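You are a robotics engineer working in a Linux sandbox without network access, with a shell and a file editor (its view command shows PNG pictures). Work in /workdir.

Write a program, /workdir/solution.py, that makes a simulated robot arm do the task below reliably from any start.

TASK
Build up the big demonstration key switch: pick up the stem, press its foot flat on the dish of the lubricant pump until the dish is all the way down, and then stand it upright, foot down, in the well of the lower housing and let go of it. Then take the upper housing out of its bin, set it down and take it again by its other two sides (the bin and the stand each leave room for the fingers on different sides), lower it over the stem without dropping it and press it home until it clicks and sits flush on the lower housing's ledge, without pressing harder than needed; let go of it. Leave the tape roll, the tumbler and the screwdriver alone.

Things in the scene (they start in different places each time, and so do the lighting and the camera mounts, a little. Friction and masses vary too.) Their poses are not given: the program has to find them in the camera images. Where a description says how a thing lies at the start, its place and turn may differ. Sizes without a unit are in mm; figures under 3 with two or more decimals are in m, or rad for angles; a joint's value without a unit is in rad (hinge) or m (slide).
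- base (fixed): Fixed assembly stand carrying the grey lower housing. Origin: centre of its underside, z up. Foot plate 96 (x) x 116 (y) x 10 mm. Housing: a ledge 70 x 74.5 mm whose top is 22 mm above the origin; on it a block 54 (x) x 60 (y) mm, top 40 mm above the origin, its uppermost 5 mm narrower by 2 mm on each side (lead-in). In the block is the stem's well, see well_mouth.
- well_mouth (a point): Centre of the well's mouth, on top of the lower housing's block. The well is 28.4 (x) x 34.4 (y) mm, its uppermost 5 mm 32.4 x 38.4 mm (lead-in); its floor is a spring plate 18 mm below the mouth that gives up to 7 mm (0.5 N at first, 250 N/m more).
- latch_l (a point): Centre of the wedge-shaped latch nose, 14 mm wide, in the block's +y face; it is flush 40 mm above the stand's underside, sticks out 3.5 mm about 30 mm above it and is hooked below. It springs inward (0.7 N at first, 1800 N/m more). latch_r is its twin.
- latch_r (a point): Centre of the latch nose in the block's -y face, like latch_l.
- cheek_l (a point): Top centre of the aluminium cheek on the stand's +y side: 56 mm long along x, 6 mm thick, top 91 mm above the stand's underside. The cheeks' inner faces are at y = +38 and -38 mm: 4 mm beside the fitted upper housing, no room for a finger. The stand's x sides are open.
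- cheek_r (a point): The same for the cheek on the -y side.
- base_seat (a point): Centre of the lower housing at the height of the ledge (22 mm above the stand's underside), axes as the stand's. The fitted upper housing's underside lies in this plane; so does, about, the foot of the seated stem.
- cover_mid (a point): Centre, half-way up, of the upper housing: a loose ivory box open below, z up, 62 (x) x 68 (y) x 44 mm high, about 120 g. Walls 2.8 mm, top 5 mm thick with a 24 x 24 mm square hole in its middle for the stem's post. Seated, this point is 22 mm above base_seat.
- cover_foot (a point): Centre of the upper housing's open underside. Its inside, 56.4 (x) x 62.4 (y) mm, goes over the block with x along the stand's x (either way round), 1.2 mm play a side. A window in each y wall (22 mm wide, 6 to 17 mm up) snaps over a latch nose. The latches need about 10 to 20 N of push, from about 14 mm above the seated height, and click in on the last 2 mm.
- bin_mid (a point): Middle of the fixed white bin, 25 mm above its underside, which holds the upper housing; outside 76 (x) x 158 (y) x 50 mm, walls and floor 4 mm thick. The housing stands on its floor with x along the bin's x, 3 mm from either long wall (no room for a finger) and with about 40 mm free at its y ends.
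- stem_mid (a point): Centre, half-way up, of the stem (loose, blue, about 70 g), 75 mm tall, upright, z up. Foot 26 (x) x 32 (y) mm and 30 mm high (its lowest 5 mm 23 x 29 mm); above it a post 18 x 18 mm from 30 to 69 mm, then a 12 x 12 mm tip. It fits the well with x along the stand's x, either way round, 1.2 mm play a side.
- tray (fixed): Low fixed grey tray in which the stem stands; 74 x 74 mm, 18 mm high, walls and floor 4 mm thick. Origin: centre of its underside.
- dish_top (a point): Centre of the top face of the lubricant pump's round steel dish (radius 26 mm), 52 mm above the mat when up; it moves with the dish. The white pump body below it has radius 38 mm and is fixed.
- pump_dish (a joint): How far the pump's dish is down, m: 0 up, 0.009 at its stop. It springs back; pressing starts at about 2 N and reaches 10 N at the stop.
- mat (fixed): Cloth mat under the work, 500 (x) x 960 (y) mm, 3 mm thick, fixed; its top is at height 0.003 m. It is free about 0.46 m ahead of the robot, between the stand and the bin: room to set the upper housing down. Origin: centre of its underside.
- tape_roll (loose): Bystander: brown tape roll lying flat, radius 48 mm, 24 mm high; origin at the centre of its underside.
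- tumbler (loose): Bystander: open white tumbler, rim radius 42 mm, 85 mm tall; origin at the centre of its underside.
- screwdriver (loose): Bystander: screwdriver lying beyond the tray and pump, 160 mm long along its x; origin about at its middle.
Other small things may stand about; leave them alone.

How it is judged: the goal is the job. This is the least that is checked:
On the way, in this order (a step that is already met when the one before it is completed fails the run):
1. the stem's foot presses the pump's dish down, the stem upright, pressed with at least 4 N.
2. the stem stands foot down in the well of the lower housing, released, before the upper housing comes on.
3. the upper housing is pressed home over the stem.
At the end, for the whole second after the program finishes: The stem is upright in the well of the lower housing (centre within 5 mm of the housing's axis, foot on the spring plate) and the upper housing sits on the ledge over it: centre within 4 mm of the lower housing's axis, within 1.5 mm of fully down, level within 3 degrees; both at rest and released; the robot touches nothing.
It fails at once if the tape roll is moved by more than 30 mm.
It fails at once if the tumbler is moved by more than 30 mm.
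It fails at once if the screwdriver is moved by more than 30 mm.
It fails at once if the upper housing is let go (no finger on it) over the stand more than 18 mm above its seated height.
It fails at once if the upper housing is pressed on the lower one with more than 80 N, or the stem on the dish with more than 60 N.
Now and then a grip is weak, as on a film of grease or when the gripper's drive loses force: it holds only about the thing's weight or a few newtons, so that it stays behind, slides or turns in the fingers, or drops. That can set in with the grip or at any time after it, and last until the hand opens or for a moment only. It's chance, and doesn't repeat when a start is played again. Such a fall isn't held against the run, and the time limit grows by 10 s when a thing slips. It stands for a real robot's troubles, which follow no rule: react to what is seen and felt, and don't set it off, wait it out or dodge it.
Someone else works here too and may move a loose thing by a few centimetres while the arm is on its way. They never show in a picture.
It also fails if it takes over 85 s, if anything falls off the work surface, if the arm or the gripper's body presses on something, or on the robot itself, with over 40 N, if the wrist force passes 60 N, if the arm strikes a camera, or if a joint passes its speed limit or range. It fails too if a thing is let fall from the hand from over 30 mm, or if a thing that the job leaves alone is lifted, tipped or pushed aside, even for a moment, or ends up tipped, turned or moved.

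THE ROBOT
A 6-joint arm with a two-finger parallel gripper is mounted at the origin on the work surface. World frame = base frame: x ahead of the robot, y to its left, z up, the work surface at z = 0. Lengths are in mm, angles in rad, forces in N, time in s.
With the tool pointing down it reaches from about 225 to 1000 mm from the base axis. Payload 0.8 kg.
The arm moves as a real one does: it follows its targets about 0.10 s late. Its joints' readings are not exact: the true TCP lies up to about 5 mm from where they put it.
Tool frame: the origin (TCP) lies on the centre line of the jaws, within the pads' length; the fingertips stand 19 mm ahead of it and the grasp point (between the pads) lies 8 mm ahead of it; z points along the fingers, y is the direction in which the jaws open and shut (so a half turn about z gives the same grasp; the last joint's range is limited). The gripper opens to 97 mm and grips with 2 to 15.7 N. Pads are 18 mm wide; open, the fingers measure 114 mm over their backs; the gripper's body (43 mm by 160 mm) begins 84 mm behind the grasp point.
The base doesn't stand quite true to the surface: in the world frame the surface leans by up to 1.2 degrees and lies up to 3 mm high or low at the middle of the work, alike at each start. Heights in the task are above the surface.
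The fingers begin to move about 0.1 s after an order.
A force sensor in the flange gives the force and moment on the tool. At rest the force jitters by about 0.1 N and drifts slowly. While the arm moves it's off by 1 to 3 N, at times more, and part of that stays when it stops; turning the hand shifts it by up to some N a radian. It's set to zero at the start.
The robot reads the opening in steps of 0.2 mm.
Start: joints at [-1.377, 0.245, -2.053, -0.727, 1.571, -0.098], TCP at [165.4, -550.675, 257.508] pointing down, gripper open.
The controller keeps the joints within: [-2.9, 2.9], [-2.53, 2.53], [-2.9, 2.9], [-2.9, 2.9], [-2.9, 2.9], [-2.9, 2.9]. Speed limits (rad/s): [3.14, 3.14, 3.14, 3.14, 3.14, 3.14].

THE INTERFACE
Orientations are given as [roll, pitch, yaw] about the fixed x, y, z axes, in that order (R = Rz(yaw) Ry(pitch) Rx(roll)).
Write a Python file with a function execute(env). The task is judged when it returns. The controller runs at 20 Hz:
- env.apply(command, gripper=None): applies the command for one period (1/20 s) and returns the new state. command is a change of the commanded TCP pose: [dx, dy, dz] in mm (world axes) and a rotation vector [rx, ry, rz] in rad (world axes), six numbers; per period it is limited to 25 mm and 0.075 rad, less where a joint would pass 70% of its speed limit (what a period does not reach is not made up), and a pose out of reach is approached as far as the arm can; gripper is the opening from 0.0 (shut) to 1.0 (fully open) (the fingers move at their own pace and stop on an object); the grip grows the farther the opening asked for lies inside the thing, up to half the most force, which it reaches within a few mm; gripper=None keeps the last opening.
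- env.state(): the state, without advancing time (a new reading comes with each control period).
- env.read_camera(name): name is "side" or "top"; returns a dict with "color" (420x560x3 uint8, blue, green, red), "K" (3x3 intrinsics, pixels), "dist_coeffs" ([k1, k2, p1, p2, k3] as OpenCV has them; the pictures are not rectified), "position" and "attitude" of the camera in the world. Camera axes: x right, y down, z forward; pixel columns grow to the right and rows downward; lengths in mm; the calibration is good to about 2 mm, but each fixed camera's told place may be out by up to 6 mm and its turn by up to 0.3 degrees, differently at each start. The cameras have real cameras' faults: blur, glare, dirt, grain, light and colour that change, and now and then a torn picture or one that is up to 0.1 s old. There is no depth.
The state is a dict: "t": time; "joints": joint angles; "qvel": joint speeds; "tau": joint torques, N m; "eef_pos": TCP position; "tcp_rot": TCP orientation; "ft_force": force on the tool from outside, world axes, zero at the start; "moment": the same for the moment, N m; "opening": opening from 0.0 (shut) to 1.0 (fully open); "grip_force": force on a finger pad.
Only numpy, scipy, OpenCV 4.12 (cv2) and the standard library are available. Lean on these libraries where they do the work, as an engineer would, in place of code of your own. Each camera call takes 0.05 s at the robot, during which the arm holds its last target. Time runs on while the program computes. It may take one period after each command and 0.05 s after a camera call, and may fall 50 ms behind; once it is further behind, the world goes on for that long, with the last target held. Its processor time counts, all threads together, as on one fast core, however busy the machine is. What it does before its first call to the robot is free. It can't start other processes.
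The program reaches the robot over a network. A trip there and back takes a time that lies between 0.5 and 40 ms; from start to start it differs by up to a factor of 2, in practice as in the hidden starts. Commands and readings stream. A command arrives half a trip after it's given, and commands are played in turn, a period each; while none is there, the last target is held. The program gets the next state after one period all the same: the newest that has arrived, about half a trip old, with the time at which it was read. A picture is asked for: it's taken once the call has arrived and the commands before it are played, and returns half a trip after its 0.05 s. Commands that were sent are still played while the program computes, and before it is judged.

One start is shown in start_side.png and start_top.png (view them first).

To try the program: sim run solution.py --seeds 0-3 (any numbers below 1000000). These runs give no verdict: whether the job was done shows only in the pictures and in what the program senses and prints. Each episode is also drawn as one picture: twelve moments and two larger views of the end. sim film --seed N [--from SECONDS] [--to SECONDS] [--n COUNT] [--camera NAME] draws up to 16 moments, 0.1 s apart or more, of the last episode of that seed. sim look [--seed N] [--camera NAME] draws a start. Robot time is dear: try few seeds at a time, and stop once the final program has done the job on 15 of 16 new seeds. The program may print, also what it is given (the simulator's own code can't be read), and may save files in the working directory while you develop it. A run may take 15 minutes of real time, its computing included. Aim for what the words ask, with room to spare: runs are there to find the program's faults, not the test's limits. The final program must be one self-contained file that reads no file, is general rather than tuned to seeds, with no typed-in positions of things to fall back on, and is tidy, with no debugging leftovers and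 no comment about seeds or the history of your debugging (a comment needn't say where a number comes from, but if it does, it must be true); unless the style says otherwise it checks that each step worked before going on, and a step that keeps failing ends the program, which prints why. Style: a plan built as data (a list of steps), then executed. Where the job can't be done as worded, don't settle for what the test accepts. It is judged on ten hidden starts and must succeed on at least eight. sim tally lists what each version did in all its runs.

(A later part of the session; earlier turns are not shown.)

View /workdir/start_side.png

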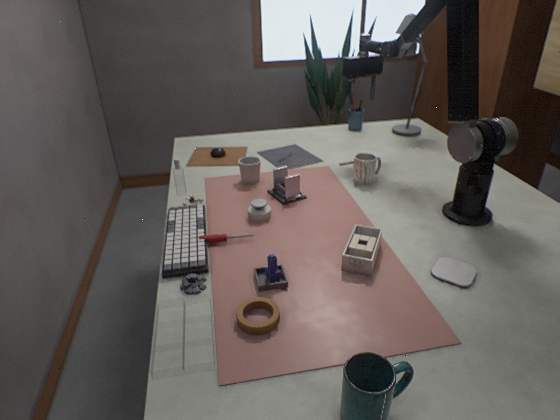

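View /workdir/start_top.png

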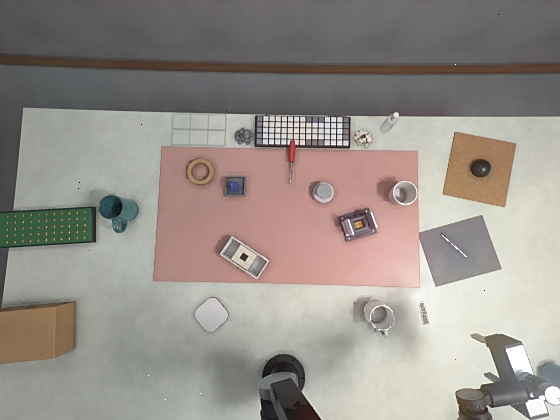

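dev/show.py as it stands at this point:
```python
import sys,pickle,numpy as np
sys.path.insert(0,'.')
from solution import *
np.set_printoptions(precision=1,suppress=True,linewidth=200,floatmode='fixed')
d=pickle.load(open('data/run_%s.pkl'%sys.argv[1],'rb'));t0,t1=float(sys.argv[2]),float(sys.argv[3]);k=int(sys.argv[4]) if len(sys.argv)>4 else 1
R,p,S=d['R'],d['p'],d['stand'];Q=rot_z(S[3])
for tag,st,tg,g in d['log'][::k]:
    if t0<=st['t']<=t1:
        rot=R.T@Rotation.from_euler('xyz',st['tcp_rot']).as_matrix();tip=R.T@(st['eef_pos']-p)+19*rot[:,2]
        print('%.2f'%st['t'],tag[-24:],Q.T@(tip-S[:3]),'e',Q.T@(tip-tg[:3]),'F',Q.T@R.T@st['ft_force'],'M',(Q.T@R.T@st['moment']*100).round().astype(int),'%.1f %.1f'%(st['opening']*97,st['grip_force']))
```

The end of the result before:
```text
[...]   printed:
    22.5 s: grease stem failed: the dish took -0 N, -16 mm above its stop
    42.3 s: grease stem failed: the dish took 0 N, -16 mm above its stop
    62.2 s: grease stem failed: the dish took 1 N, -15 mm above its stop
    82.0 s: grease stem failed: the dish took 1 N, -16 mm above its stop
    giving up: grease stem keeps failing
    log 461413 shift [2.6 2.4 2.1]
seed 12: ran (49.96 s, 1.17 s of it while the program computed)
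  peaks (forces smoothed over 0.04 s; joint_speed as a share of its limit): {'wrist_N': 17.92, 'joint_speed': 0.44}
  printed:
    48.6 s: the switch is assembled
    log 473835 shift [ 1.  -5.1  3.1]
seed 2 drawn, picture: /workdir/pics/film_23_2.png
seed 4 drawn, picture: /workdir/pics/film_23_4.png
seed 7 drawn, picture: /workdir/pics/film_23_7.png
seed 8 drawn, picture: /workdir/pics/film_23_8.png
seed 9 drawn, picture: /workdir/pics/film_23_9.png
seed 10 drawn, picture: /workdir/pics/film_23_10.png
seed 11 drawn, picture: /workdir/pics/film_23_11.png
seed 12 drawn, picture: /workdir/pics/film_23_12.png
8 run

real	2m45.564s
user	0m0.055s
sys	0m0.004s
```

View /workdir/pics/film_23_11.png

```bash
cd /workdir; python3 dev/show.py 464749 13 15.6 2|cut -c1-130; echo; python3 dev/show.py 464749 26.5 37.5 2|cut -c1-130; echo; python3 dev/show.py 491253 12.5 27.5 3|cut -c1-130
```

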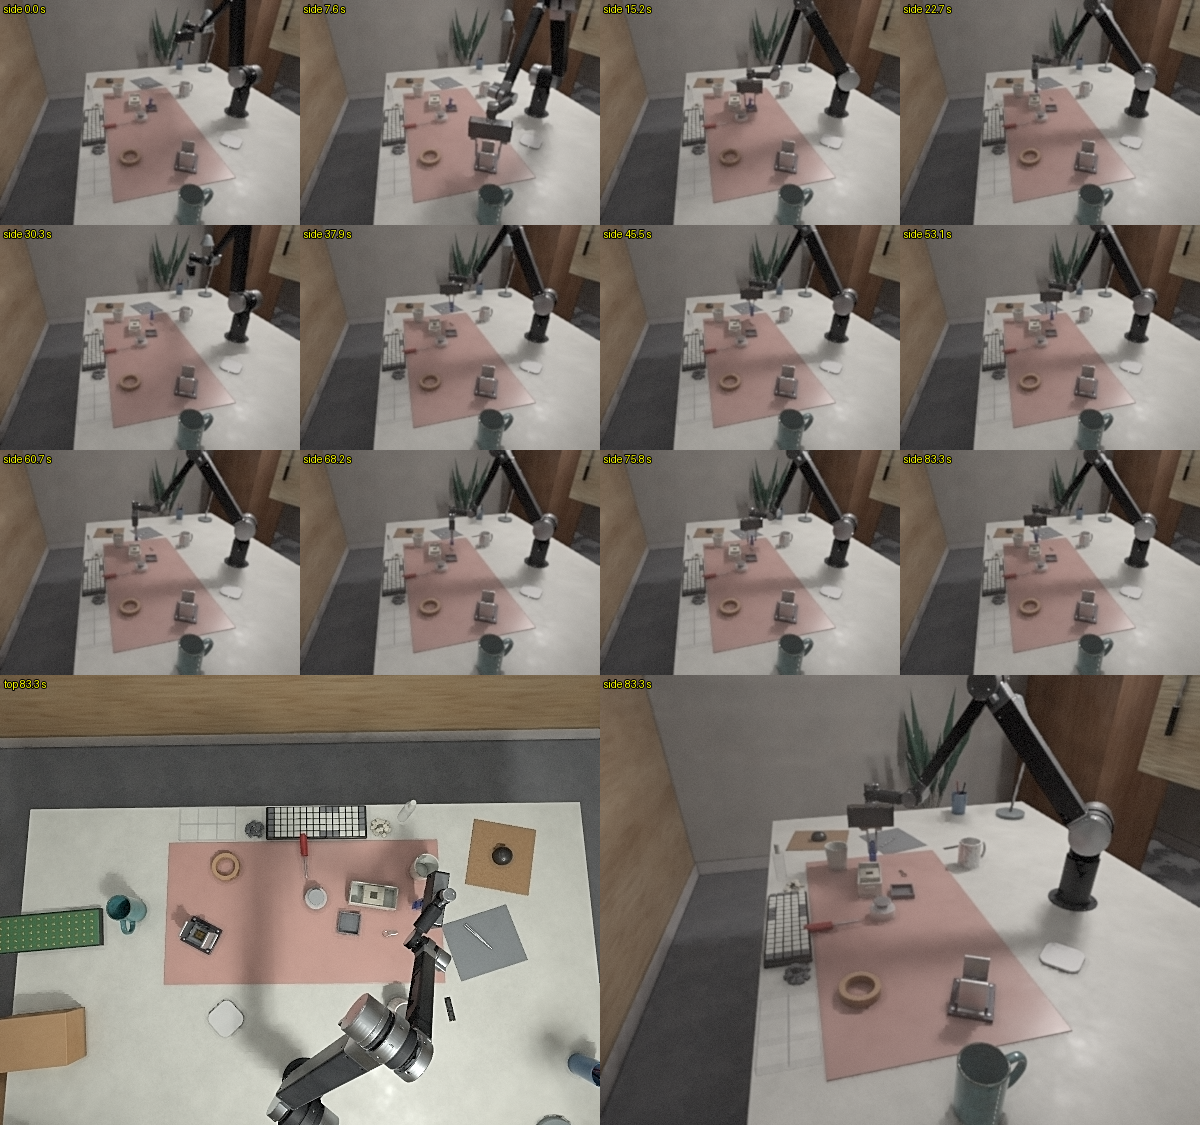

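```text
13.03 _stem/regrip_post/follow [ 77.1 342.1  24.6] e [-0.9  0.4 -6.2] F [ 0.2  0.0 -0.6] M [-1  0  0] 52.0 0.0
13.12 _stem/regrip_post/follow [ 77.1 342.0  25.8] e [-0.8  0.4 -6.1] F [-0.9 -0.6 -0.0] M [-2  0  0] 52.0 0.0
13.22 _stem/regrip_post/follow [ 77.2 342.0  27.0] e [-0.7  0.4 -6.1] F [-0.6 -1.0 -0.7] M [-2 -1  0] 52.0 0.0
13.32 _stem/regrip_post/follow [ 77.3 342.0  28.1] e [-0.6  0.3 -6.0] F [0.0 0.5 0.1] M [-3 -1  1] 52.0 0.0
13.43 _stem/regrip_post/follow [ 77.3 342.0  29.3] e [-0.6  0.3 -6.0] F [-0.0  2.0 -0.2] M [-3  0 -1] 52.0 0.0
13.53 _stem/regrip_post/follow [ 77.3 342.0  30.5] e [-0.5  0.3 -5.9] F [ 0.8  3.2 -0.7] M [-3 -1  0] 52.0 0.0
13.62 _stem/regrip_post/follow [ 77.4 342.0  31.5] e [-0.5  0.3 -5.4] F [ 1.0  3.3 -0.9] M [-5  0  0] 52.0 0.0
13.72 /regrip_post/take/settle [ 77.4 342.0  32.0] e [-0.4  0.2 -5.0] F [ 0.3  2.5 -1.1] M [-4 -1  0] 52.0 0.0
13.82 /regrip_post/take/settle [ 77.3 342.0  32.5] e [-0.5  0.3 -4.5] F [ 0.2  3.0 -1.1] M [-4 -1 -1] 52.0 0.0
13.93 /regrip_post/take/settle [ 77.7 342.0  34.1] e [-0.1  0.2 -2.9] F [ 0.3  2.7 -1.2] M [-4 -1 -2] 52.0 0.0
14.03 /regrip_post/take/settle [ 78.1 341.9  35.6] e [ 0.3  0.1 -1.4] F [-0.0  3.3 -0.6] M [-4 -1  0] 52.0 0.0
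14.12 t/take/grip/set_gap/wait [ 78.3 341.8  36.5] e [ 0.5  0.1 -0.5] F [ 0.3  3.2 -0.8] M [-4 -1 -1] 52.0 0.0
14.22 t/take/grip/set_gap/wait [ 78.1 341.9  36.8] e [ 0.3  0.2 -0.2] F [ 0.4  3.3 -0.9] M [-4 -1 -1] 48.7 0.0
14.32 p_post/take/grip/set_gap [ 77.8 342.1  36.8] e [-0.1  0.3 -0.2] F [ 0.8  3.1 -1.3] M [-5  0 -2] 35.9 0.0
14.43 p_post/take/grip/set_gap [ 77.7 342.1  36.8] e [-0.1  0.3 -0.2] F [ 0.7  3.0 -1.2] M [-4 -1 -2] 21.3 0.0
14.53 p_post/take/grip/set_gap [ 77.8 342.1  36.9] e [-0.1  0.4 -0.1] F [ 0.6  2.8 -1.4] M [-4 -1 -2] 18.0 7.8
14.62 stem/bring/travel/follow [ 77.7 342.2  36.9] e [-0.1  0.4 -2.3] F [ 1.0  2.9 -1.3] M [-5 -6 -2] 18.0 7.8
14.72 stem/bring/travel/follow [ 76.9 342.5  39.4] e [ -0.9   0.7 -10.5] F [ 0.0  3.8 -1.9] M [-3 -2  0] 18.0 3.1
14.82 stem/bring/travel/follow [ 75.7 343.1  49.9] e [ -2.1   1.3 -19.2] F [ 0.1  3.2 -1.1] M [-3 -3 -1] 18.0 3.1
14.93 stem/bring/travel/follow [ 73.4 344.1  67.7] e [ -4.4   2.4 -22.7] F [ 0.4  3.0 -1.1] M [-4  1 -1] 18.0 3.1
15.03 ver_stem/clear_hand/wait [ 73.0 344.5  89.0] e [ -4.8   2.8 -12.1] F [ 1.7  4.3 -0.1] M [-3  0  0] 3.6 0.0
15.12 ver_stem/clear_hand/wait [ 75.5 343.7 101.2] e [-2.3  1.9  0.1] F [0.7 3.2 0.4] M [-4 -1 -1] 0.6 0.0
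15.22 ver_stem/clear_hand/wait [ 75.8 343.5 101.5] e [-2.1  1.8  0.4] F [ 0.3  3.0 -0.6] M [-4  0 -1] 0.6 0.0
15.32 /clear_hand/set_gap/wait [ 76.7 343.2 102.1] e [-1.2  1.4  1.0] F [ 0.1  3.2 -1.4] M [-5  0 -1] 0.6 0.0
15.43 /clear_hand/set_gap/wait [ 77.5 342.9 102.7] e [-0.3  1.1  1.6] F [ 0.4  3.6 -0.8] M [-4 -1 -1] 3.6 0.0
15.53 _stem/clear_hand/set_gap [ 78.0 342.7 103.0] e [0.1 0.9 1.9] F [ 0.3  3.0 -0.8] M [-3  0  0] 9.8 0.0

26.56 e_stem/bring/lower/creep [191.6 418.8 117.7] e [0.9 0.4 6.3] F [-2.9 -1.9 -0.7] M [ 2 -2 -4] 18.0 7.9
26.66 e_stem/bring/lower/creep [191.2 418.8 110.8] e [0.5 0.4 6.0] F [-2.9 -1.8 -1.0] M [ 1 -2 -3] 18.0 7.8
26.76 e_stem/bring/lower/creep [191.0 418.8 104.1] e [0.3 0.3 5.9] F [-3.3 -1.6 -1.7] M [ 1 -3 -3] 18.0 7.8
26.86 e_stem/bring/lower/creep [190.8 418.7  97.5] e [0.1 0.3 2.5] F [-2.5 -1.2 -1.8] M [ 1 -3 -3] 18.0 7.8
26.96 grease_stem/ease [190.2 418.8  94.0] e [-0.5  0.4 -0.2] F [-3.1 -2.2 -1.1] M [ 1 -3 -3] 18.0 7.8
27.06 grease_stem/ease [190.8 418.7  93.9] e [0.1 0.3 1.3] F [-3.0 -2.1 -0.1] M [ 1 -4 -3] 18.0 7.8
27.16 grease_stem/ease [191.2 418.6  93.0] e [0.5 0.2 2.0] F [-3.2 -2.2 -0.9] M [ 1 -4 -3] 18.0 7.9
27.26 grease_stem/ease [190.9 418.7  91.2] e [0.2 0.2 1.8] F [-3.5 -1.6 -0.4] M [ 1 -4 -3] 18.0 7.9
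27.36 grease_stem/ease [190.6 418.7  89.2] e [-0.1  0.3  1.4] F [-2.4 -2.4 -0.5] M [ 2 -2 -3] 18.0 7.9
27.46 grease_stem/ease [190.7 418.7  87.6] e [-0.0  0.2  1.4] F [-2.0 -2.1 -0.8] M [ 1 -1 -4] 18.0 7.8
27.56 grease_stem/ease [190.7 418.6  86.0] e [-0.0  0.2  1.4] F [-3.0 -2.0 -0.7] M [ 1 -4 -4] 18.0 7.9
27.66 grease_stem/ease [191.0 418.6  84.8] e [0.3 0.2 1.8] F [-3.1 -2.2  1.5] M [ 5 11 -4] 18.0 7.9
27.76 grease_stem/ease [191.2 418.5  83.5] e [0.6 0.1 2.1] F [-3.5 -1.6  2.2] M [ 8 21 -4] 18.0 7.9
27.86 grease_stem/ease [191.2 418.5  82.1] e [0.8 0.0 2.3] F [-4.5 -1.9  3.1] M [ 7 27 -4] 18.0 7.8
27.96 grease_stem/ease [191.2 418.5  80.7] e [ 0.9 -0.0  2.5] F [-5.3 -1.7  4.7] M [ 9 29 -4] 18.0 7.9
28.06 grease_stem/ease [191.2 418.5  79.3] e [ 1.2 -0.1  2.7] F [-5.4 -1.3  5.7] M [12 36 -4] 18.0 7.8
28.16 grease_stem/ease [191.2 418.5  78.0] e [ 1.4 -0.1  2.7] F [-4.7 -1.2  7.7] M [17 43 -4] 18.0 7.9
28.26 grease_stem/ease [191.2 418.6  77.2] e [ 1.8 -0.1  2.7] F [-4.8 -1.5  7.9] M [18 40 -4] 18.0 7.9
28.36 grease_stem/ease [191.2 418.6  76.6] e [ 2.0 -0.2  3.0] F [-4.8 -0.8  8.9] M [19 39 -4] 18.0 7.9
28.46 grease_stem/ease [191.2 418.7  76.0] e [ 2.3 -0.2  3.3] F [-4.4 -0.9  9.0] M [20 25 -4] 18.0 7.8
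28.56 grease_stem/ease [191.1 418.7  75.3] e [ 2.5 -0.3  3.5] F [-4.0 -0.8  8.0] M [21 21 -2] 18.0 7.8
28.66 grease_stem/ease [191.1 418.7  74.5] e [ 2.6 -0.4  3.6] F [-3.7 -0.5  8.5] M [21 18 -3] 18.0 7.9
28.76 grease_stem/ease [191.1 418.7  73.7] e [ 2.7 -0.4  3.7] F [-3.9 -0.8  8.4] M [18 13 -2] 18.0 7.8
28.86 grease_stem/ease [191.0 418.6  72.8] e [ 2.7 -0.5  3.8] F [-3.6 -1.2  8.4] M [15  9 -3] 18.0 8.3
28.96 grease_stem/ease [191.2 418.6  72.3] e [ 3.0 -0.6  4.2] F [-6.4 -0.1 12.9] M [33 73 -2] 18.0 10.8
29.06 grease_stem/wait [191.2 418.6  72.3] e [ 3.0 -0.6  4.1] F [-7.5  0.2 14.6] M [42 96 -3] 18.0 11.6
29.16 grease_stem/wait [191.2 418.6  72.3] e [ 3.0 -0.6  4.1] F [-7.4 -0.0 14.4] M [41 97 -3] 18.0 11.6
29.26 grease_stem/wait [191.2 418.7  72.3] e [ 3.0 -0.6  4.1] F [-7.5 -0.1 14.6] M [42 97 -3] 18.0 11.6
29.36 grease_stem/ease [191.2 418.7  72.3] e [ 3.6 -0.8  2.1] F [-6.9 -0.0 15.1] M [38 83 -3] 18.0 11.6
29.46 grease_stem/ease [191.1 418.7  72.3] e [ 4.1 -0.9  0.1] F [-5.9 -0.5 15.5] M [30 63 -3] 18.0 11.9
29.56 grease_stem/ease [190.9 418.7  72.3] e [ 4.4 -1.1 -1.8] F [-1.0 -2.2  9.2] M [  5 -46  -3] 18.0 12.0
29.66 grease_stem/ease [190.5 418.7  73.0] e [ 3.6 -1.0 -3.1] F [ 0.2 -2.9  8.5] M [-14 -69  -3] 18.0 12.0
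29.76 grease_stem/ease [189.9 418.8  74.0] e [ 2.6 -0.7 -4.1] F [-0.4 -2.6  7.7] M [-18 -67  -3] 18.0 11.9
29.86 grease_stem/ease [189.1 419.0  75.0] e [ 1.5 -0.4 -5.1] F [-0.8 -2.7  6.1] M [-15 -61  -3] 18.0 11.9
29.96 grease_stem/ease [188.4 419.2  76.0] e [ 0.4 -0.2 -6.1] F [-0.8 -2.6  4.9] M [-12 -55  -3] 18.0 11.8
30.06 grease_stem/ease [187.7 419.4  77.1] e [-0.6  0.1 -7.1] F [-0.6 -1.9  4.1] M [ -7 -45  -3] 18.0 11.7
30.16 grease_stem/ease [186.7 419.6  78.3] e [-1.8  0.4 -7.8] F [-1.1 -2.0  2.8] M [ -3 -36  -3] 18.0 11.6
30.26 stem/let_go/set_gap/wait [185.9 419.8  80.9] e [-2.7  0.6 -6.3] F [-1.4 -1.8  0.9] M [ -1 -18  -3] 18.0 11.4
30.36 stem/let_go/set_gap/wait [185.6 419.9  82.6] e [-3.0  0.7 -4.5] F [-2.4 -1.9 -1.4] M [ 1 -1 -3] 21.3 0.0
30.46 ease_stem/let_go/set_gap [185.8 419.8  83.7] e [-2.8  0.6 -3.5] F [-2.8 -2.2 -0.4] M [ 1 -2 -3] 34.2 0.0
30.56 ease_stem/let_go/set_gap [186.0 419.8  84.4] e [-2.6  0.6 -2.7] F [-3.0 -2.5 -1.1] M [ 1 -1 -3] 48.0 0.0
30.66 _stem/regrip_post/follow [187.1 419.6  85.6] e [-1.5  0.4 -1.5] F [-2.4 -1.8 -0.8] M [ 2 -3 -3] 51.6 0.0
30.76 _stem/regrip_post/follow [187.8 419.5  86.3] e [-0.7  0.2 -0.7] F [-1.8 -1.8 -0.4] M [ 1 -2 -4] 52.0 0.0
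30.86 _stem/regrip_post/follow [187.8 419.5  86.4] e [-0.5  0.2 -0.5] F [-2.3 -2.7  0.1] M [ 2 -2 -3] 52.0 0.0
30.96 _stem/regrip_post/follow [187.8 419.5  86.4] e [-0.3  0.1 -0.3] F [-1.2 -2.1  0.2] M [ 1 -1 -1] 52.0 0.0
31.06 _stem/regrip_post/follow [187.8 419.4  86.4] e [-0.1 -0.0 -0.1] F [-0.8 -0.7 -0.8] M [ 0 -2 -1] 52.0 0.0
31.16 _stem/regrip_post/follow [187.8 419.4  86.4] e [ 0.1 -0.1  0.1] F [-2.0 -0.6 -0.9] M [ 0 -1  0] 52.0 0.0
31.26 _stem/regrip_post/follow [188.0 419.3  86.6] e [ 0.5 -0.2  0.4] F [-0.7 -0.5 -0.5] M [-1 -1 -1] 52.0 0.0
31.36 _stem/regrip_post/follow [188.3 419.3  86.7] e [ 0.9 -0.3  0.8] F [-0.1  0.1 -0.6] M [-1  0  1] 52.0 0.0
31.46 _stem/regrip_post/follow [188.5 419.2  86.9] e [ 1.3 -0.4  1.1] F [-0.6  0.4  0.3] M [-1 -1  1] 52.0 0.0
31.56 _stem/regrip_post/follow [188.7 419.2  87.0] e [ 1.8 -0.5  1.5] F [ 1.3  0.6 -1.3] M [-2  0  0] 52.0 0.0
31.66 _stem/regrip_post/follow [188.9 419.1  87.2] e [ 2.2 -0.6  1.8] F [ 1.1  3.4 -1.4] M [-3  0  0] 52.0 0.0
31.76 _stem/regrip_post/follow [189.2 419.1  87.4] e [ 2.6 -0.7  2.2] F [-0.6  3.8 -0.9] M [-4 -1  1] 52.0 0.0
31.86 _stem/regrip_post/follow [189.4 419.0  87.5] e [ 2.9 -0.8  2.5] F [-0.2  2.8 -1.3] M [-3  0  0] 52.0 0.0
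31.96 _stem/regrip_post/follow [189.5 419.0  87.6] e [ 3.1 -0.8  2.6] F [ 0.5  2.8 -0.6] M [-4 -1  0] 52.0 0.0
32.06 /regrip_post/take/settle [189.6 419.0  87.7] e [ 3.2 -0.8  2.7] F [ 1.0  3.3 -0.6] M [-4  0 -1] 52.0 0.0
32.16 /regrip_post/take/settle [189.3 419.1  87.5] e [ 3.0 -0.8  2.5] F [ 0.2  3.7 -1.0] M [-4 -1 -1] 52.0 0.0
32.26 /regrip_post/take/settle [188.0 419.3  86.6] e [ 1.7 -0.5  1.6] F [ 0.1  3.6 -0.8] M [-4  0 -2] 52.0 0.0
32.36 /regrip_post/take/settle [187.3 419.5  86.0] e [ 0.9 -0.4  1.0] F [ 0.4  3.3 -1.1] M [-4 -1 -1] 52.0 0.0
32.46 /regrip_post/take/settle [186.9 419.5  85.8] e [ 0.6 -0.3  0.8] F [ 0.3  3.1 -0.4] M [-4  0 -2] 52.0 0.0
32.56 t/take/grip/set_gap/wait [186.7 419.6  85.6] e [ 0.4 -0.2  0.6] F [ 0.2  3.4 -0.4] M [-3 -1 -1] 52.0 0.0
32.66 p_post/take/grip/set_gap [186.6 419.6  85.5] e [ 0.2 -0.2  0.5] F [ 0.4  3.1 -0.7] M [-3 -1 -1] 42.8 0.0
32.76 p_post/take/grip/set_gap [186.5 419.6  85.5] e [ 0.2 -0.2  0.5] F [ 0.3  3.3 -0.5] M [-3 -1 -1] 28.6 0.0
32.86 p_post/take/grip/set_gap [186.5 419.7  85.4] e [ 0.1 -0.2  0.4] F [ 0.9  3.8 -0.4] M [ 3 -2 -2] 18.0 7.8
32.96 em/regrip_post/take/grip [186.5 419.6  85.4] e [ 0.1 -0.2  0.4] F [ 0.6  3.0 -0.5] M [-2 -3 -2] 18.0 7.8
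33.06 stem/bring/travel/follow [186.4 419.6  85.5] e [ 0.1 -0.2 -6.1] F [ 0.8  3.2 -1.5] M [-4 -1 -1] 18.0 7.8
33.16 stem/bring/travel/follow [184.2 420.2  89.7] e [ -2.1   0.3 -17.1] F [ 0.2  2.0 -1.9] M [-5 -1 -2] 18.0 7.8
33.26 stem/bring/travel/follow [181.3 420.9 103.5] e [ -5.1   1.1 -25.1] F [-0.0  4.1 -2.2] M [-5  0  0] 18.0 7.8
33.36 stem/bring/travel/follow [181.9 421.1 124.8] e [ -4.5   1.2 -19.1] F [ 0.3  2.2 -0.6] M [-4 -2 -1] 18.0 7.8
33.46 stem/bring/travel/follow [182.7 420.1 141.5] e [ 1.4 11.7 -8.9] F [-0.1  4.2 -1.1] M [ 3 -4 -1] 18.0 7.8
33.56 stem/bring/travel/follow [180.6 407.6 150.4] e [11.2 26.0  0.0] F [ 1.5  5.3 -1.1] M [ 6 -9 -1] 18.0 7.8
33.66 stem/bring/travel/follow [169.9 379.9 151.9] e [17.4 36.4  1.5] F [ 1.5  5.4 -1.8] M [ 2 -4 -3] 18.0 7.8
33.76 stem/bring/travel/follow [153.0 342.6 151.1] e [17.4 37.3  0.7] F [0.7 4.2 1.1] M [-4  0 -3] 18.0 7.8
33.86 stem/bring/travel/follow [135.9 303.8 151.0] e [17.2 36.7  0.6] F [0.6 3.9 2.8] M [-6 -1 -2] 18.0 7.8
33.96 stem/bring/travel/follow [119.0 265.3 151.1] e [17.3 36.3  0.7] F [ 0.1  4.2 -0.1] M [-5 -1 -2] 18.0 7.8
34.06 stem/bring/travel/follow [102.0 227.1 151.3] e [17.2 36.2  0.9] F [-0.5  5.6  0.9] M [-7 -4 -3] 18.0 7.8
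34.16 stem/bring/travel/follow [ 83.1 190.1 151.6] e [15.2 37.5  1.2] F [-1.4  4.6 -0.2] M [-3  2 -3] 18.0 7.8
34.26 stem/bring/travel/follow [ 65.6 152.6 153.5] e [14.7 38.1  3.1] F [ 0.9  4.2 -1.6] M [-4 -1 -4] 18.0 7.8
34.36 stem/bring/travel/follow [ 49.1 114.5 154.3] e [15.0 38.1  3.9] F [-1.1  5.2 -1.0] M [-6 -2 -4] 18.0 7.8
34.46 stem/bring/travel/follow [ 32.3  76.4 154.3] e [15.2 38.2  3.9] F [-1.6  4.9 -1.1] M [-6 -2 -5] 18.0 7.8
34.56 stem/bring/travel/follow [ 16.2  39.7 154.4] e [11.0 28.2  4.0] F [-1.0  4.4 -1.6] M [-13   1  -6] 18.0 7.8
34.66 stem/bring/travel/follow [  4.7  13.7 154.3] e [ 4.5 13.7  3.8] F [-2.2  5.2 -0.3] M [-15   2  -7] 18.0 7.8
34.76 seat_stem/bring/tare [ -0.2   3.0 154.0] e [-0.4  3.0  3.6] F [-2.0  4.7 -0.8] M [-11   0  -6] 18.0 7.8
34.86 seat_stem/bring/tare [ -0.4   1.8 153.2] e [-0.6  1.8  2.7] F [-1.0  5.9 -1.8] M [-6 -4 -7] 18.0 7.8
34.96 t_stem/bring/lower/creep [ -0.2   1.6 151.0] e [-0.4  1.6  7.2] F [-1.8  6.4 -0.8] M [-4 -1 -7] 18.0 7.8
35.06 t_stem/bring/lower/creep [  1.0   0.2 145.4] e [0.8 0.2 8.4] F [-1.7  5.1 -0.6] M [-5 -3 -6] 18.0 7.8
35.16 t_stem/bring/lower/creep [  2.2  -1.4 139.0] e [ 2.0 -1.4  8.6] F [-2.1  5.6 -0.3] M [-5 -2 -5] 18.0 7.8
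35.26 t_stem/bring/lower/creep [  2.5  -1.7 131.9] e [ 2.3 -1.7  8.3] F [-0.9  6.3 -0.5] M [-6 -2 -7] 18.0 7.8
35.36 t_stem/bring/lower/creep [  1.7  -0.7 124.0] e [ 1.5 -0.7  7.1] F [-1.8  6.2 -0.8] M [-5 -2 -6] 18.0 7.8
35.46 t_stem/bring/lower/creep [  1.2  -0.2 116.6] e [ 1.1 -0.2  6.4] F [-2.2  6.3 -0.3] M [-5 -1 -6] 18.0 7.8
35.56 t_stem/bring/lower/creep [  1.0   0.1 109.7] e [0.8 0.1 6.1] F [-1.8  6.2 -1.2] M [-5 -1 -7] 18.0 7.8
35.66 t_stem/bring/lower/creep [  0.7  -0.0 102.8] e [ 0.5 -0.0  6.0] F [-1.4  6.7 -0.6] M [-5 -3 -7] 18.0 7.8
35.76 t_stem/bring/lower/creep [ 0.3 -0.2 96.1] e [ 0.1 -0.2  5.9] F [-2.1  6.1 -0.7] M [-5 -1 -7] 18.0 7.8
35.86 t_stem/bring/lower/creep [ 0.2 -0.2 89.3] e [ 0.0 -0.2  5.9] F [-2.1  6.1 -0.9] M [-6 -3 -6] 18.0 7.8
35.96 t_stem/bring/lower/creep [-0.1  0.2 83.4] e [-0.3  0.2 -0.1] F [-2.4  6.4 -1.0] M [-5 -2 -6] 18.0 7.8
36.06 seat_stem/lower/creep [-0.0  0.1 82.3] e [-0.2  0.1  0.7] F [-1.3  5.7 -0.7] M [-5 -3 -6] 18.0 7.8
36.16 seat_stem/lower/creep [ 0.3 -0.3 81.8] e [ 0.1 -0.3  1.9] F [-1.0  6.1 -0.7] M [-6 -2 -7] 18.0 7.8
36.26 seat_stem/lower/creep [ 0.5 -0.5 80.3] e [ 0.3 -0.5  2.2] F [-1.8  5.7 -0.9] M [-5 -2 -6] 18.0 7.8
36.36 seat_stem/lower/creep [ 0.2 -0.2 78.2] e [ 0.0 -0.2  1.8] F [-1.7  6.2 -0.7] M [-4 -2 -6] 18.0 7.8
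36.46 seat_stem/lower/creep [ 0.1 -0.0 76.2] e [-0.1 -0.0  1.5] F [-2.0  5.4 -0.7] M [-5 -2 -6] 18.0 7.8
36.56 seat_stem/lower/creep [ 0.1 -0.1 74.4] e [-0.1 -0.1  1.5] F [-1.8  6.2 -0.8] M [-5 -3 -6] 18.0 7.8
36.66 seat_stem/lower/creep [ 0.1 -0.1 72.6] e [-0.1 -0.1  1.5] F [-1.8  6.3 -1.2] M [-5 -3 -6] 18.0 7.8
36.76 seat_stem/lower/creep [ 0.1 -0.1 70.9] e [-0.1 -0.1  1.5] F [-1.4  5.7 -1.0] M [-6 -2 -6] 18.0 7.8
36.86 seat_stem/lower/creep [ 0.1 -0.1 69.1] e [-0.1 -0.1  1.5] F [-1.4  5.7 -0.8] M [-5 -1 -7] 18.0 7.8
36.96 seat_stem/lower/creep [ 0.1 -0.1 67.4] e [-0.1 -0.1  1.5] F [-1.6  5.8 -0.3] M [-5 -3 -6] 18.0 7.8
37.06 seat_stem/lower/creep [ 0.1 -0.1 65.6] e [-0.1 -0.1  1.5] F [-1.3  5.7 -0.3] M [-5 -2 -6] 18.0 7.8
37.16 seat_stem/lower/creep [ 0.2 -0.2 63.9] e [-0.0 -0.2  1.6] F [-2.2  7.0  2.9] M [11  7 -8] 18.0 7.8
37.26 seat_stem/lower/creep [ 0.7 -0.7 63.5] e [ 0.6 -0.7 -1.2] F [-0.2  7.3  5.5] M [ 25 -21  -7] 18.0 7.9
37.36 ver_stem/clear_hand/wait [ 0.7 -0.7 63.5] e [ 0.5 -0.7 -1.2] F [-0.4  7.1  5.2] M [ 23 -19  -8] 18.0 7.9
37.46 ver_stem/clear_hand/wait [ 0.7 -0.7 63.5] e [ 0.5 -0.7 -1.2] F [-0.2  6.9  5.3] M [ 15 -26  -7] 18.0 7.8

12.64 e_stem/grip/set_gap/wait [ 222.9 -286.4   24.3] e [ 0.1 -0.0  0.3] F [1.9 2.9 0.3] M [-3  2 -8] 64.1 0.0
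12.79 take_stem/grip/set_gap [ 222.9 -286.4   24.0] e [ 0.0 -0.0  0.0] F [1.5 3.1 0.4] M [-4  2 -8] 54.9 0.0
12.94 take_stem/grip/set_gap [ 222.9 -286.5   24.1] e [ 0.1 -0.1  0.1] F [1.8 3.0 0.3] M [-5  1 -8] 33.2 0.0
13.09 take_stem/grip [ 222.9 -286.5   24.1] e [ 0.1 -0.1  0.1] F [1.3 3.0 0.8] M [-3  4 -8] 32.0 7.8
13.24 take_stem/set_gap/wait [ 222.9 -286.5   24.1] e [ 0.0 -0.1  0.1] F [1.5 3.0 0.8] M [-3  2 -7] 35.3 0.0
13.39 take_stem/set_gap [ 222.9 -286.5   24.1] e [ 0.1 -0.1  0.1] F [1.4 2.9 0.5] M [-4  2 -7] 50.5 0.0
13.54 _stem/regrip_post/follow [ 222.9 -286.5   24.1] e [ 0.1 -0.1 -0.6] F [1.6 2.8 1.1] M [-3  1 -8] 52.0 0.0
13.69 _stem/regrip_post/follow [ 222.9 -286.5   24.1] e [ 0.0 -0.1 -2.2] F [0.7 3.3 0.3] M [-4  0 -8] 52.0 0.0
13.84 _stem/regrip_post/follow [ 222.7 -286.5   23.9] e [-0.1 -0.1 -4.0] F [ 1.6  1.6 -1.1] M [-3  0 -6] 52.0 0.0
13.99 _stem/regrip_post/follow [ 222.1 -286.7   23.5] e [-0.7 -0.3 -6.1] F [-0.9  2.1  0.2] M [-3  1 -5] 52.0 0.0
14.14 _stem/regrip_post/follow [ 221.9 -286.7   24.4] e [-0.9 -0.3 -6.9] F [0.3 1.2 0.2] M [-3 -1 -4] 52.0 0.0
14.29 _stem/regrip_post/follow [ 222.1 -286.7   26.2] e [-0.8 -0.2 -6.8] F [-1.4  1.1  0.4] M [-2 -4 -2] 52.0 0.0
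14.44 _stem/regrip_post/follow [ 222.1 -286.6   28.0] e [-0.7 -0.2 -6.8] F [-0.6  0.4 -0.1] M [ 0 -2  0] 52.0 0.0
14.59 _stem/regrip_post/follow [ 222.2 -286.6   29.7] e [-0.7 -0.1 -6.6] F [ 0.6 -0.5 -0.8] M [ 3 -2  3] 52.0 0.0
14.74 _stem/regrip_post/follow [ 222.3 -286.6   31.0] e [-0.6 -0.1 -6.0] F [-0.7 -0.8 -0.3] M [ 3 -3  3] 52.0 0.0
14.89 /regrip_post/take/settle [ 222.2 -286.6   31.8] e [-0.7 -0.1 -5.2] F [ 0.7 -1.2 -0.6] M [ 4 -3  6] 52.0 0.0
15.04 /regrip_post/take/settle [ 222.2 -286.6   34.2] e [-0.7 -0.1 -2.8] F [ 0.5 -1.0 -0.8] M [ 3 -3  4] 52.0 0.0
15.19 /regrip_post/take/settle [ 222.6 -286.5   36.0] e [-0.3 -0.0 -1.0] F [-0.1 -0.9 -0.5] M [ 3 -2  3] 52.0 0.0
15.34 t/take/grip/set_gap/wait [ 222.7 -286.5   36.7] e [-0.1 -0.0 -0.3] F [-0.0 -1.2 -0.1] M [ 3 -1  4] 52.0 0.0
15.49 p_post/take/grip/set_gap [ 222.8 -286.5   36.9] e [-0.1 -0.0 -0.1] F [-0.1 -1.1 -0.6] M [ 3 -3  4] 35.9 0.0
15.64 p_post/take/grip/set_gap [ 222.7 -286.5   36.9] e [-0.1  0.0 -0.1] F [-0.2 -1.2 -0.5] M [ 5 -4  3] 18.0 7.8
15.79 stem/bring/travel/follow [ 222.7 -286.5   36.9] e [-0.2  0.0 -2.1] F [ 0.6 -1.0 -0.8] M [ 4 -8  4] 18.0 7.8
15.94 stem/bring/travel/follow [ 221.5 -286.6   42.8] e [ -1.4  -0.1 -13.6] F [ 0.6 -1.4 -0.7] M [4 0 6] 18.0 7.8
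16.09 stem/bring/travel/follow [ 219.2 -286.8   65.3] e [ -3.7  -0.3 -20.2] F [ 1.2 -2.0 -0.6] M [ 4 -4  5] 18.0 7.8
16.24 stem/bring/travel/follow [ 218.6 -286.6   92.0] e [ -3.1  -3.9 -10.9] F [ 1.1 -1.1  0.5] M [ 3 -3  4] 18.0 7.8
16.39 stem/bring/travel/follow [ 217.0 -273.5  104.4] e [  5.8 -25.2  -0.4] F [ 0.5 -1.9  0.1] M [-7 -4  4] 18.0 7.8
16.54 stem/bring/travel/follow [ 202.9 -227.7  104.1] e [  9.4 -36.7  -0.8] F [ 0.1 -1.0  0.9] M [ 2 -1  6] 18.0 7.8
16.69 stem/bring/travel/follow [ 185.2 -169.9  106.8] e [  9.4 -36.2   1.9] F [ 0.0 -1.2  1.9] M [ 3 -1  4] 18.0 7.8
16.84 stem/bring/travel/follow [ 168.6 -113.6  110.0] e [  6.9 -25.7   5.1] F [-1.3  0.6  0.1] M [11  4  4] 18.0 7.8
16.99 grease_stem/bring/tare [158.2 -80.4 109.7] e [ 0.0 -3.9  4.9] F [ 0.5 -0.9 -1.0] M [14  3  7] 18.0 7.8
17.14 grease_stem/bring/tare [157.3 -76.3 107.4] e [-0.9  0.2  2.5] F [-0.3 -1.4 -0.2] M [6 0 6] 18.0 7.8
17.29 e_stem/bring/lower/creep [157.8 -76.2 102.3] e [-0.4  0.3  7.4] F [-0.8 -1.1 -0.1] M [ 3 -2  5] 18.0 7.8
17.44 grease_stem/ease [158.5 -75.9  95.0] e [0.3 0.6 1.0] F [ 0.5 -1.5 -0.5] M [3 0 5] 18.0 7.8
17.59 grease_stem/ease [159.3 -75.5  94.1] e [1.1 1.0 2.5] F [-0.2 -1.5 -0.4] M [3 0 4] 18.0 7.8
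17.74 grease_stem/ease [159.8 -75.2  92.2] e [1.6 1.2 3.0] F [ 0.2 -1.7 -0.2] M [ 3 -1  6] 18.0 7.8
17.89 grease_stem/ease [159.5 -75.5  89.5] e [1.2 1.0 2.6] F [ 0.5 -1.5 -0.6] M [3 0 5] 18.0 7.8
18.04 grease_stem/ease [158.6 -76.0  86.3] e [0.4 0.6 1.8] F [ 0.3 -1.2 -0.0] M [2 1 3] 18.0 7.8
18.19 grease_stem/ease [158.5 -76.1  83.9] e [0.3 0.5 1.8] F [-0.2 -1.9  1.6] M [-2 10  5] 18.0 7.8
18.34 grease_stem/ease [158.7 -76.0  82.0] e [0.6 0.7 2.3] F [-0.7 -1.6  3.5] M [-5 19  5] 18.0 7.8
18.49 grease_stem/ease [158.8 -76.0  79.8] e [0.8 0.7 2.6] F [-0.8 -2.3  4.9] M [-6 21  4] 18.0 7.8
18.64 grease_stem/ease [158.8 -76.0  77.7] e [1.0 0.8 2.8] F [-1.6 -2.8  6.3] M [-18  25   4] 18.0 7.9
18.79 grease_stem/ease [158.8 -76.1  75.9] e [1.3 1.0 2.7] F [-2.1 -3.1  8.4] M [-25  35   5] 18.0 7.8
18.94 grease_stem/ease [158.9 -76.2  74.9] e [1.7 1.3 3.1] F [-1.7 -3.2  8.9] M [-27  22   4] 18.0 7.8
19.09 grease_stem/ease [159.0 -76.2  74.0] e [1.9 1.6 3.5] F [-2.4 -3.6 12.1] M [-42  48   4] 18.0 9.6
19.24 grease_stem/wait [159.0 -76.2  73.9] e [1.9 1.6 3.4] F [-4.0 -4.7 14.6] M [-63  76   4] 18.0 10.8
19.39 grease_stem/wait [159.0 -76.2  73.9] e [1.9 1.6 3.4] F [-3.8 -4.4 14.4] M [-62  76   3] 18.0 10.8
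19.54 grease_stem/ease [159.0 -76.2  73.9] e [2.6 2.2 0.4] F [-3.1 -4.0 15.1] M [-51  56   4] 18.0 11.0
19.69 grease_stem/ease [158.8 -76.3  74.0] e [ 2.9  2.6 -2.5] F [ 2.2 -1.1  9.4] M [  8 -46   5] 18.0 11.3
19.84 grease_stem/ease [158.2 -76.5  75.4] e [ 1.7  2.3 -4.1] F [2.2 0.1 8.4] M [ 35 -59   5] 18.0 11.3
19.99 grease_stem/ease [157.2 -76.9  76.9] e [ 0.2  1.6 -5.6] F [ 2.3 -0.7  6.1] M [ 34 -53   5] 18.0 11.1
20.14 grease_stem/ease [156.2 -77.4  78.4] e [-1.3  0.9 -7.1] F [1.9 0.2 4.7] M [ 25 -42   5] 18.0 11.0
20.29 grease_stem/ease [154.9 -78.1  80.6] e [-3.0  0.1 -7.9] F [ 1.2 -0.4  2.6] M [ 14 -30   4] 18.0 10.9
20.44 stem/let_go/set_gap/wait [154.2 -79.0  84.2] e [-3.7 -0.8 -5.3] F [-0.3 -1.6 -0.4] M [ 2 -2  4] 18.0 10.4
20.59 ease_stem/let_go/set_gap [155.1 -79.3  86.2] e [-2.8 -1.1 -3.3] F [-0.0 -1.4  0.1] M [ 3 -2  4] 34.2 0.0
20.74 ease_stem/let_go/set_gap [156.8 -78.8  88.1] e [-1.1 -0.6 -1.4] F [ 0.3 -1.6 -0.3] M [ 4 -2  5] 50.7 0.0
20.89 _stem/regrip_post/follow [157.4 -78.5  88.8] e [-0.3 -0.3 -0.4] F [-0.0 -2.1 -0.2] M [ 4 -2  5] 52.0 0.0
21.04 _stem/regrip_post/follow [157.4 -78.5  88.8] e [ 0.0 -0.3  0.1] F [ 0.7 -1.6  0.1] M [4 1 7] 52.0 0.0
21.19 _stem/regrip_post/follow [157.4 -78.5  88.8] e [ 0.5 -0.3  0.7] F [ 0.6 -2.7 -0.1] M [6 0 8] 52.0 0.0
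21.34 _stem/regrip_post/follow [157.8 -78.3  89.2] e [ 1.3 -0.1  1.6] F [ 1.2 -2.3  1.2] M [6 0 8] 52.0 0.0
21.49 _stem/regrip_post/follow [158.2 -78.1  89.5] e [2.2 0.2 2.5] F [ 2.4 -1.6 -1.1] M [ 7  2 10] 52.0 0.0
21.64 _stem/regrip_post/follow [158.6 -77.9  89.8] e [3.0 0.4 3.4] F [ 0.9 -3.1 -0.1] M [ 5  4 10] 52.0 0.0
21.79 _stem/regrip_post/follow [158.9 -77.7  90.1] e [3.8 0.6 4.3] F [ 2.8 -2.3 -1.9] M [ 7  5 12] 52.0 0.0
21.94 _stem/regrip_post/follow [159.3 -77.5  90.3] e [4.5 0.8 5.1] F [ 4.0 -3.2 -0.3] M [ 7  7 12] 52.0 0.0
22.09 _stem/regrip_post/follow [159.4 -77.3  90.5] e [4.8 1.0 5.5] F [ 3.8 -2.7  0.3] M [ 5  8 13] 52.0 0.0
22.24 /regrip_post/take/settle [159.0 -77.4  90.2] e [4.4 0.9 5.2] F [ 4.3 -2.6  0.1] M [ 6  8 13] 52.0 0.0
22.39 /regrip_post/take/settle [157.0 -78.2  88.7] e [2.4 0.1 3.7] F [ 4.1 -2.0  0.1] M [ 3  8 14] 52.0 0.0
22.54 /regrip_post/take/settle [156.2 -78.6  88.1] e [ 1.6 -0.3  3.1] F [ 5.0 -2.5 -0.0] M [ 4  9 14] 52.0 0.0
22.69 /regrip_post/take/settle [155.8 -78.8  87.2] e [ 1.2 -0.4  2.2] F [ 4.7 -2.7 -0.5] M [ 6  8 13] 52.0 0.0
22.84 /regrip_post/take/settle [155.3 -79.0  85.7] e [ 0.7 -0.7  0.7] F [ 3.8 -2.7 -0.2] M [ 5  7 11] 52.0 0.0
22.99 t/take/grip/set_gap/wait [155.2 -79.1  85.2] e [ 0.6 -0.7  0.2] F [ 4.0 -2.3  0.6] M [ 4  6 11] 52.0 0.0
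23.14 p_post/take/grip/set_gap [155.2 -79.1  85.1] e [ 0.6 -0.7  0.1] F [ 3.7 -2.4  0.5] M [ 4  7 12] 35.9 0.0
23.29 p_post/take/grip/set_gap [155.2 -79.1  85.0] e [ 0.6 -0.7  0.0] F [ 4.3 -3.2  0.1] M [-1  5 12] 18.0 7.8
23.44 stem/bring/travel/follow [155.2 -79.0  85.1] e [ 0.6 -0.7 -2.1] F [ 3.8 -2.4  0.2] M [ 5  7 11] 18.0 7.8
23.59 stem/bring/travel/follow [152.5 -80.4  86.3] e [ -2.1  -2.0 -20.3] F [ 4.8 -2.1 -1.3] M [ 3  8 13] 18.0 7.8
23.74 stem/bring/travel/follow [149.2 -81.3 109.7] e [ -5.4  -2.9 -27.3] F [ 4.5 -2.6 -0.5] M [ 7  8 11] 18.0 7.8
23.89 stem/bring/travel/follow [150.3 -79.6 137.4] e [  1.9  -4.4 -12.6] F [ 4.7 -2.5 -0.1] M [ 4  3 12] 18.0 7.8
24.04 stem/bring/travel/follow [141.3 -70.8 148.4] e [17.7 -8.2 -1.7] F [ 6.3 -3.9 -0.7] M [ 6  0 14] 18.0 7.8
24.19 stem/bring/travel/follow [112.2 -56.6 147.4] e [19.5 -9.6 -2.6] F [ 3.8 -2.1 -0.9] M [ 6  7 14] 18.0 7.8
24.34 stem/bring/travel/follow [ 80.9 -40.8 147.5] e [19.2 -9.4 -2.6] F [ 3.7 -3.6  0.9] M [ 5  4 11] 18.0 7.8
24.49 stem/bring/travel/follow [ 49.9 -25.1 147.6] e [19.2 -9.4 -2.5] F [ 2.5 -4.6  1.1] M [ 7  4 12] 18.0 7.8
24.64 stem/bring/travel/follow [ 19.7  -9.8 147.7] e [13.8 -6.7 -2.4] F [ 3.4 -1.6  0.6] M [ 8  9 12] 18.0 7.8
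24.79 seat_stem/bring/tare [  1.8  -0.9 147.8] e [ 2.1 -0.9 -2.2] F [ 1.7 -1.9  0.0] M [8 8 9] 18.0 7.8
24.94 seat_stem/bring/tare [ -0.4   0.4 148.3] e [-0.1  0.4 -1.8] F [ 1.5 -2.8 -0.5] M [ 7  2 12] 18.0 7.8
25.09 t_stem/bring/lower/creep [  0.2   1.0 148.8] e [0.5 1.0 8.8] F [ 1.4 -2.4 -0.2] M [ 8  2 10] 18.0 7.8
25.24 t_stem/bring/lower/creep [  0.2   0.7 139.8] e [0.4 0.7 9.9] F [ 1.5 -2.6 -0.5] M [ 5  3 10] 18.0 7.8
25.39 t_stem/bring/lower/creep [ -0.2   0.1 127.1] e [0.1 0.1 7.2] F [ 1.4 -2.3 -0.8] M [4 3 9] 18.0 7.8
25.54 t_stem/bring/lower/creep [ -0.1  -0.1 116.1] e [ 0.2 -0.1  6.2] F [ 2.4 -2.4 -1.4] M [ 7  2 11] 18.0 7.8
25.69 t_stem/bring/lower/creep [  0.0  -0.2 105.7] e [ 0.3 -0.2  5.9] F [ 0.5 -2.6 -0.3] M [5 2 9] 18.0 7.8
25.84 t_stem/bring/lower/creep [ 0.1 -0.3 95.6] e [ 0.4 -0.3  5.9] F [ 2.0 -1.3  0.2] M [ 5  3 10] 18.0 7.8
25.99 t_stem/bring/lower/creep [ 0.2 -0.5 85.6] e [ 0.5 -0.5  2.5] F [ 2.5 -1.9 -0.4] M [ 5  4 11] 18.0 7.8
26.14 seat_stem/lower/creep [-0.1 -0.5 82.0] e [ 0.1 -0.5  0.7] F [ 1.5 -2.6 -0.3] M [ 6  2 10] 18.0 7.8
26.29 seat_stem/lower/creep [ 0.1  0.3 80.7] e [0.3 0.3 2.1] F [ 1.3 -2.5 -0.0] M [ 5  3 11] 18.0 7.8
26.44 seat_stem/lower/creep [-0.3  0.1 77.7] e [-0.0  0.1  1.7] F [ 0.8 -2.7 -0.7] M [6 1 9] 18.0 7.8
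26.59 seat_stem/lower/creep [-0.3 -0.0 74.9] e [-0.0 -0.0  1.5] F [ 1.7 -2.7 -0.5] M [5 3 9] 18.0 7.8
26.74 seat_stem/lower/creep [-0.2 -0.0 72.3] e [ 0.0 -0.0  1.5] F [ 1.4 -2.5 -0.3] M [5 2 9] 18.0 7.8
26.89 seat_stem/lower/creep [-0.2  0.0 69.6] e [0.0 0.0 1.5] F [ 1.8 -2.9 -0.4] M [ 6  3 11] 18.0 7.8
27.04 seat_stem/lower/creep [-0.2 -0.0 67.0] e [ 0.1 -0.0  1.5] F [ 1.1 -2.9 -0.3] M [6 1 9] 18.0 7.8
27.19 seat_stem/lower/creep [-0.2 -0.0 64.4] e [ 0.1 -0.0  1.5] F [ 1.6 -2.0  0.4] M [3 3 9] 18.0 7.8
27.34 seat_stem/lower/creep [-0.1 -0.1 61.7] e [ 0.1 -0.1  1.5] F [ 1.3 -2.4 -0.1] M [ 5  2 10] 18.0 7.8
27.49 ver_stem/clear_hand/wait [ 0.6  0.3 61.0] e [ 0.8  0.3 -1.3] F [ 2.2 -3.1  5.7] M [-19 -14   9] 18.0 7.9
```

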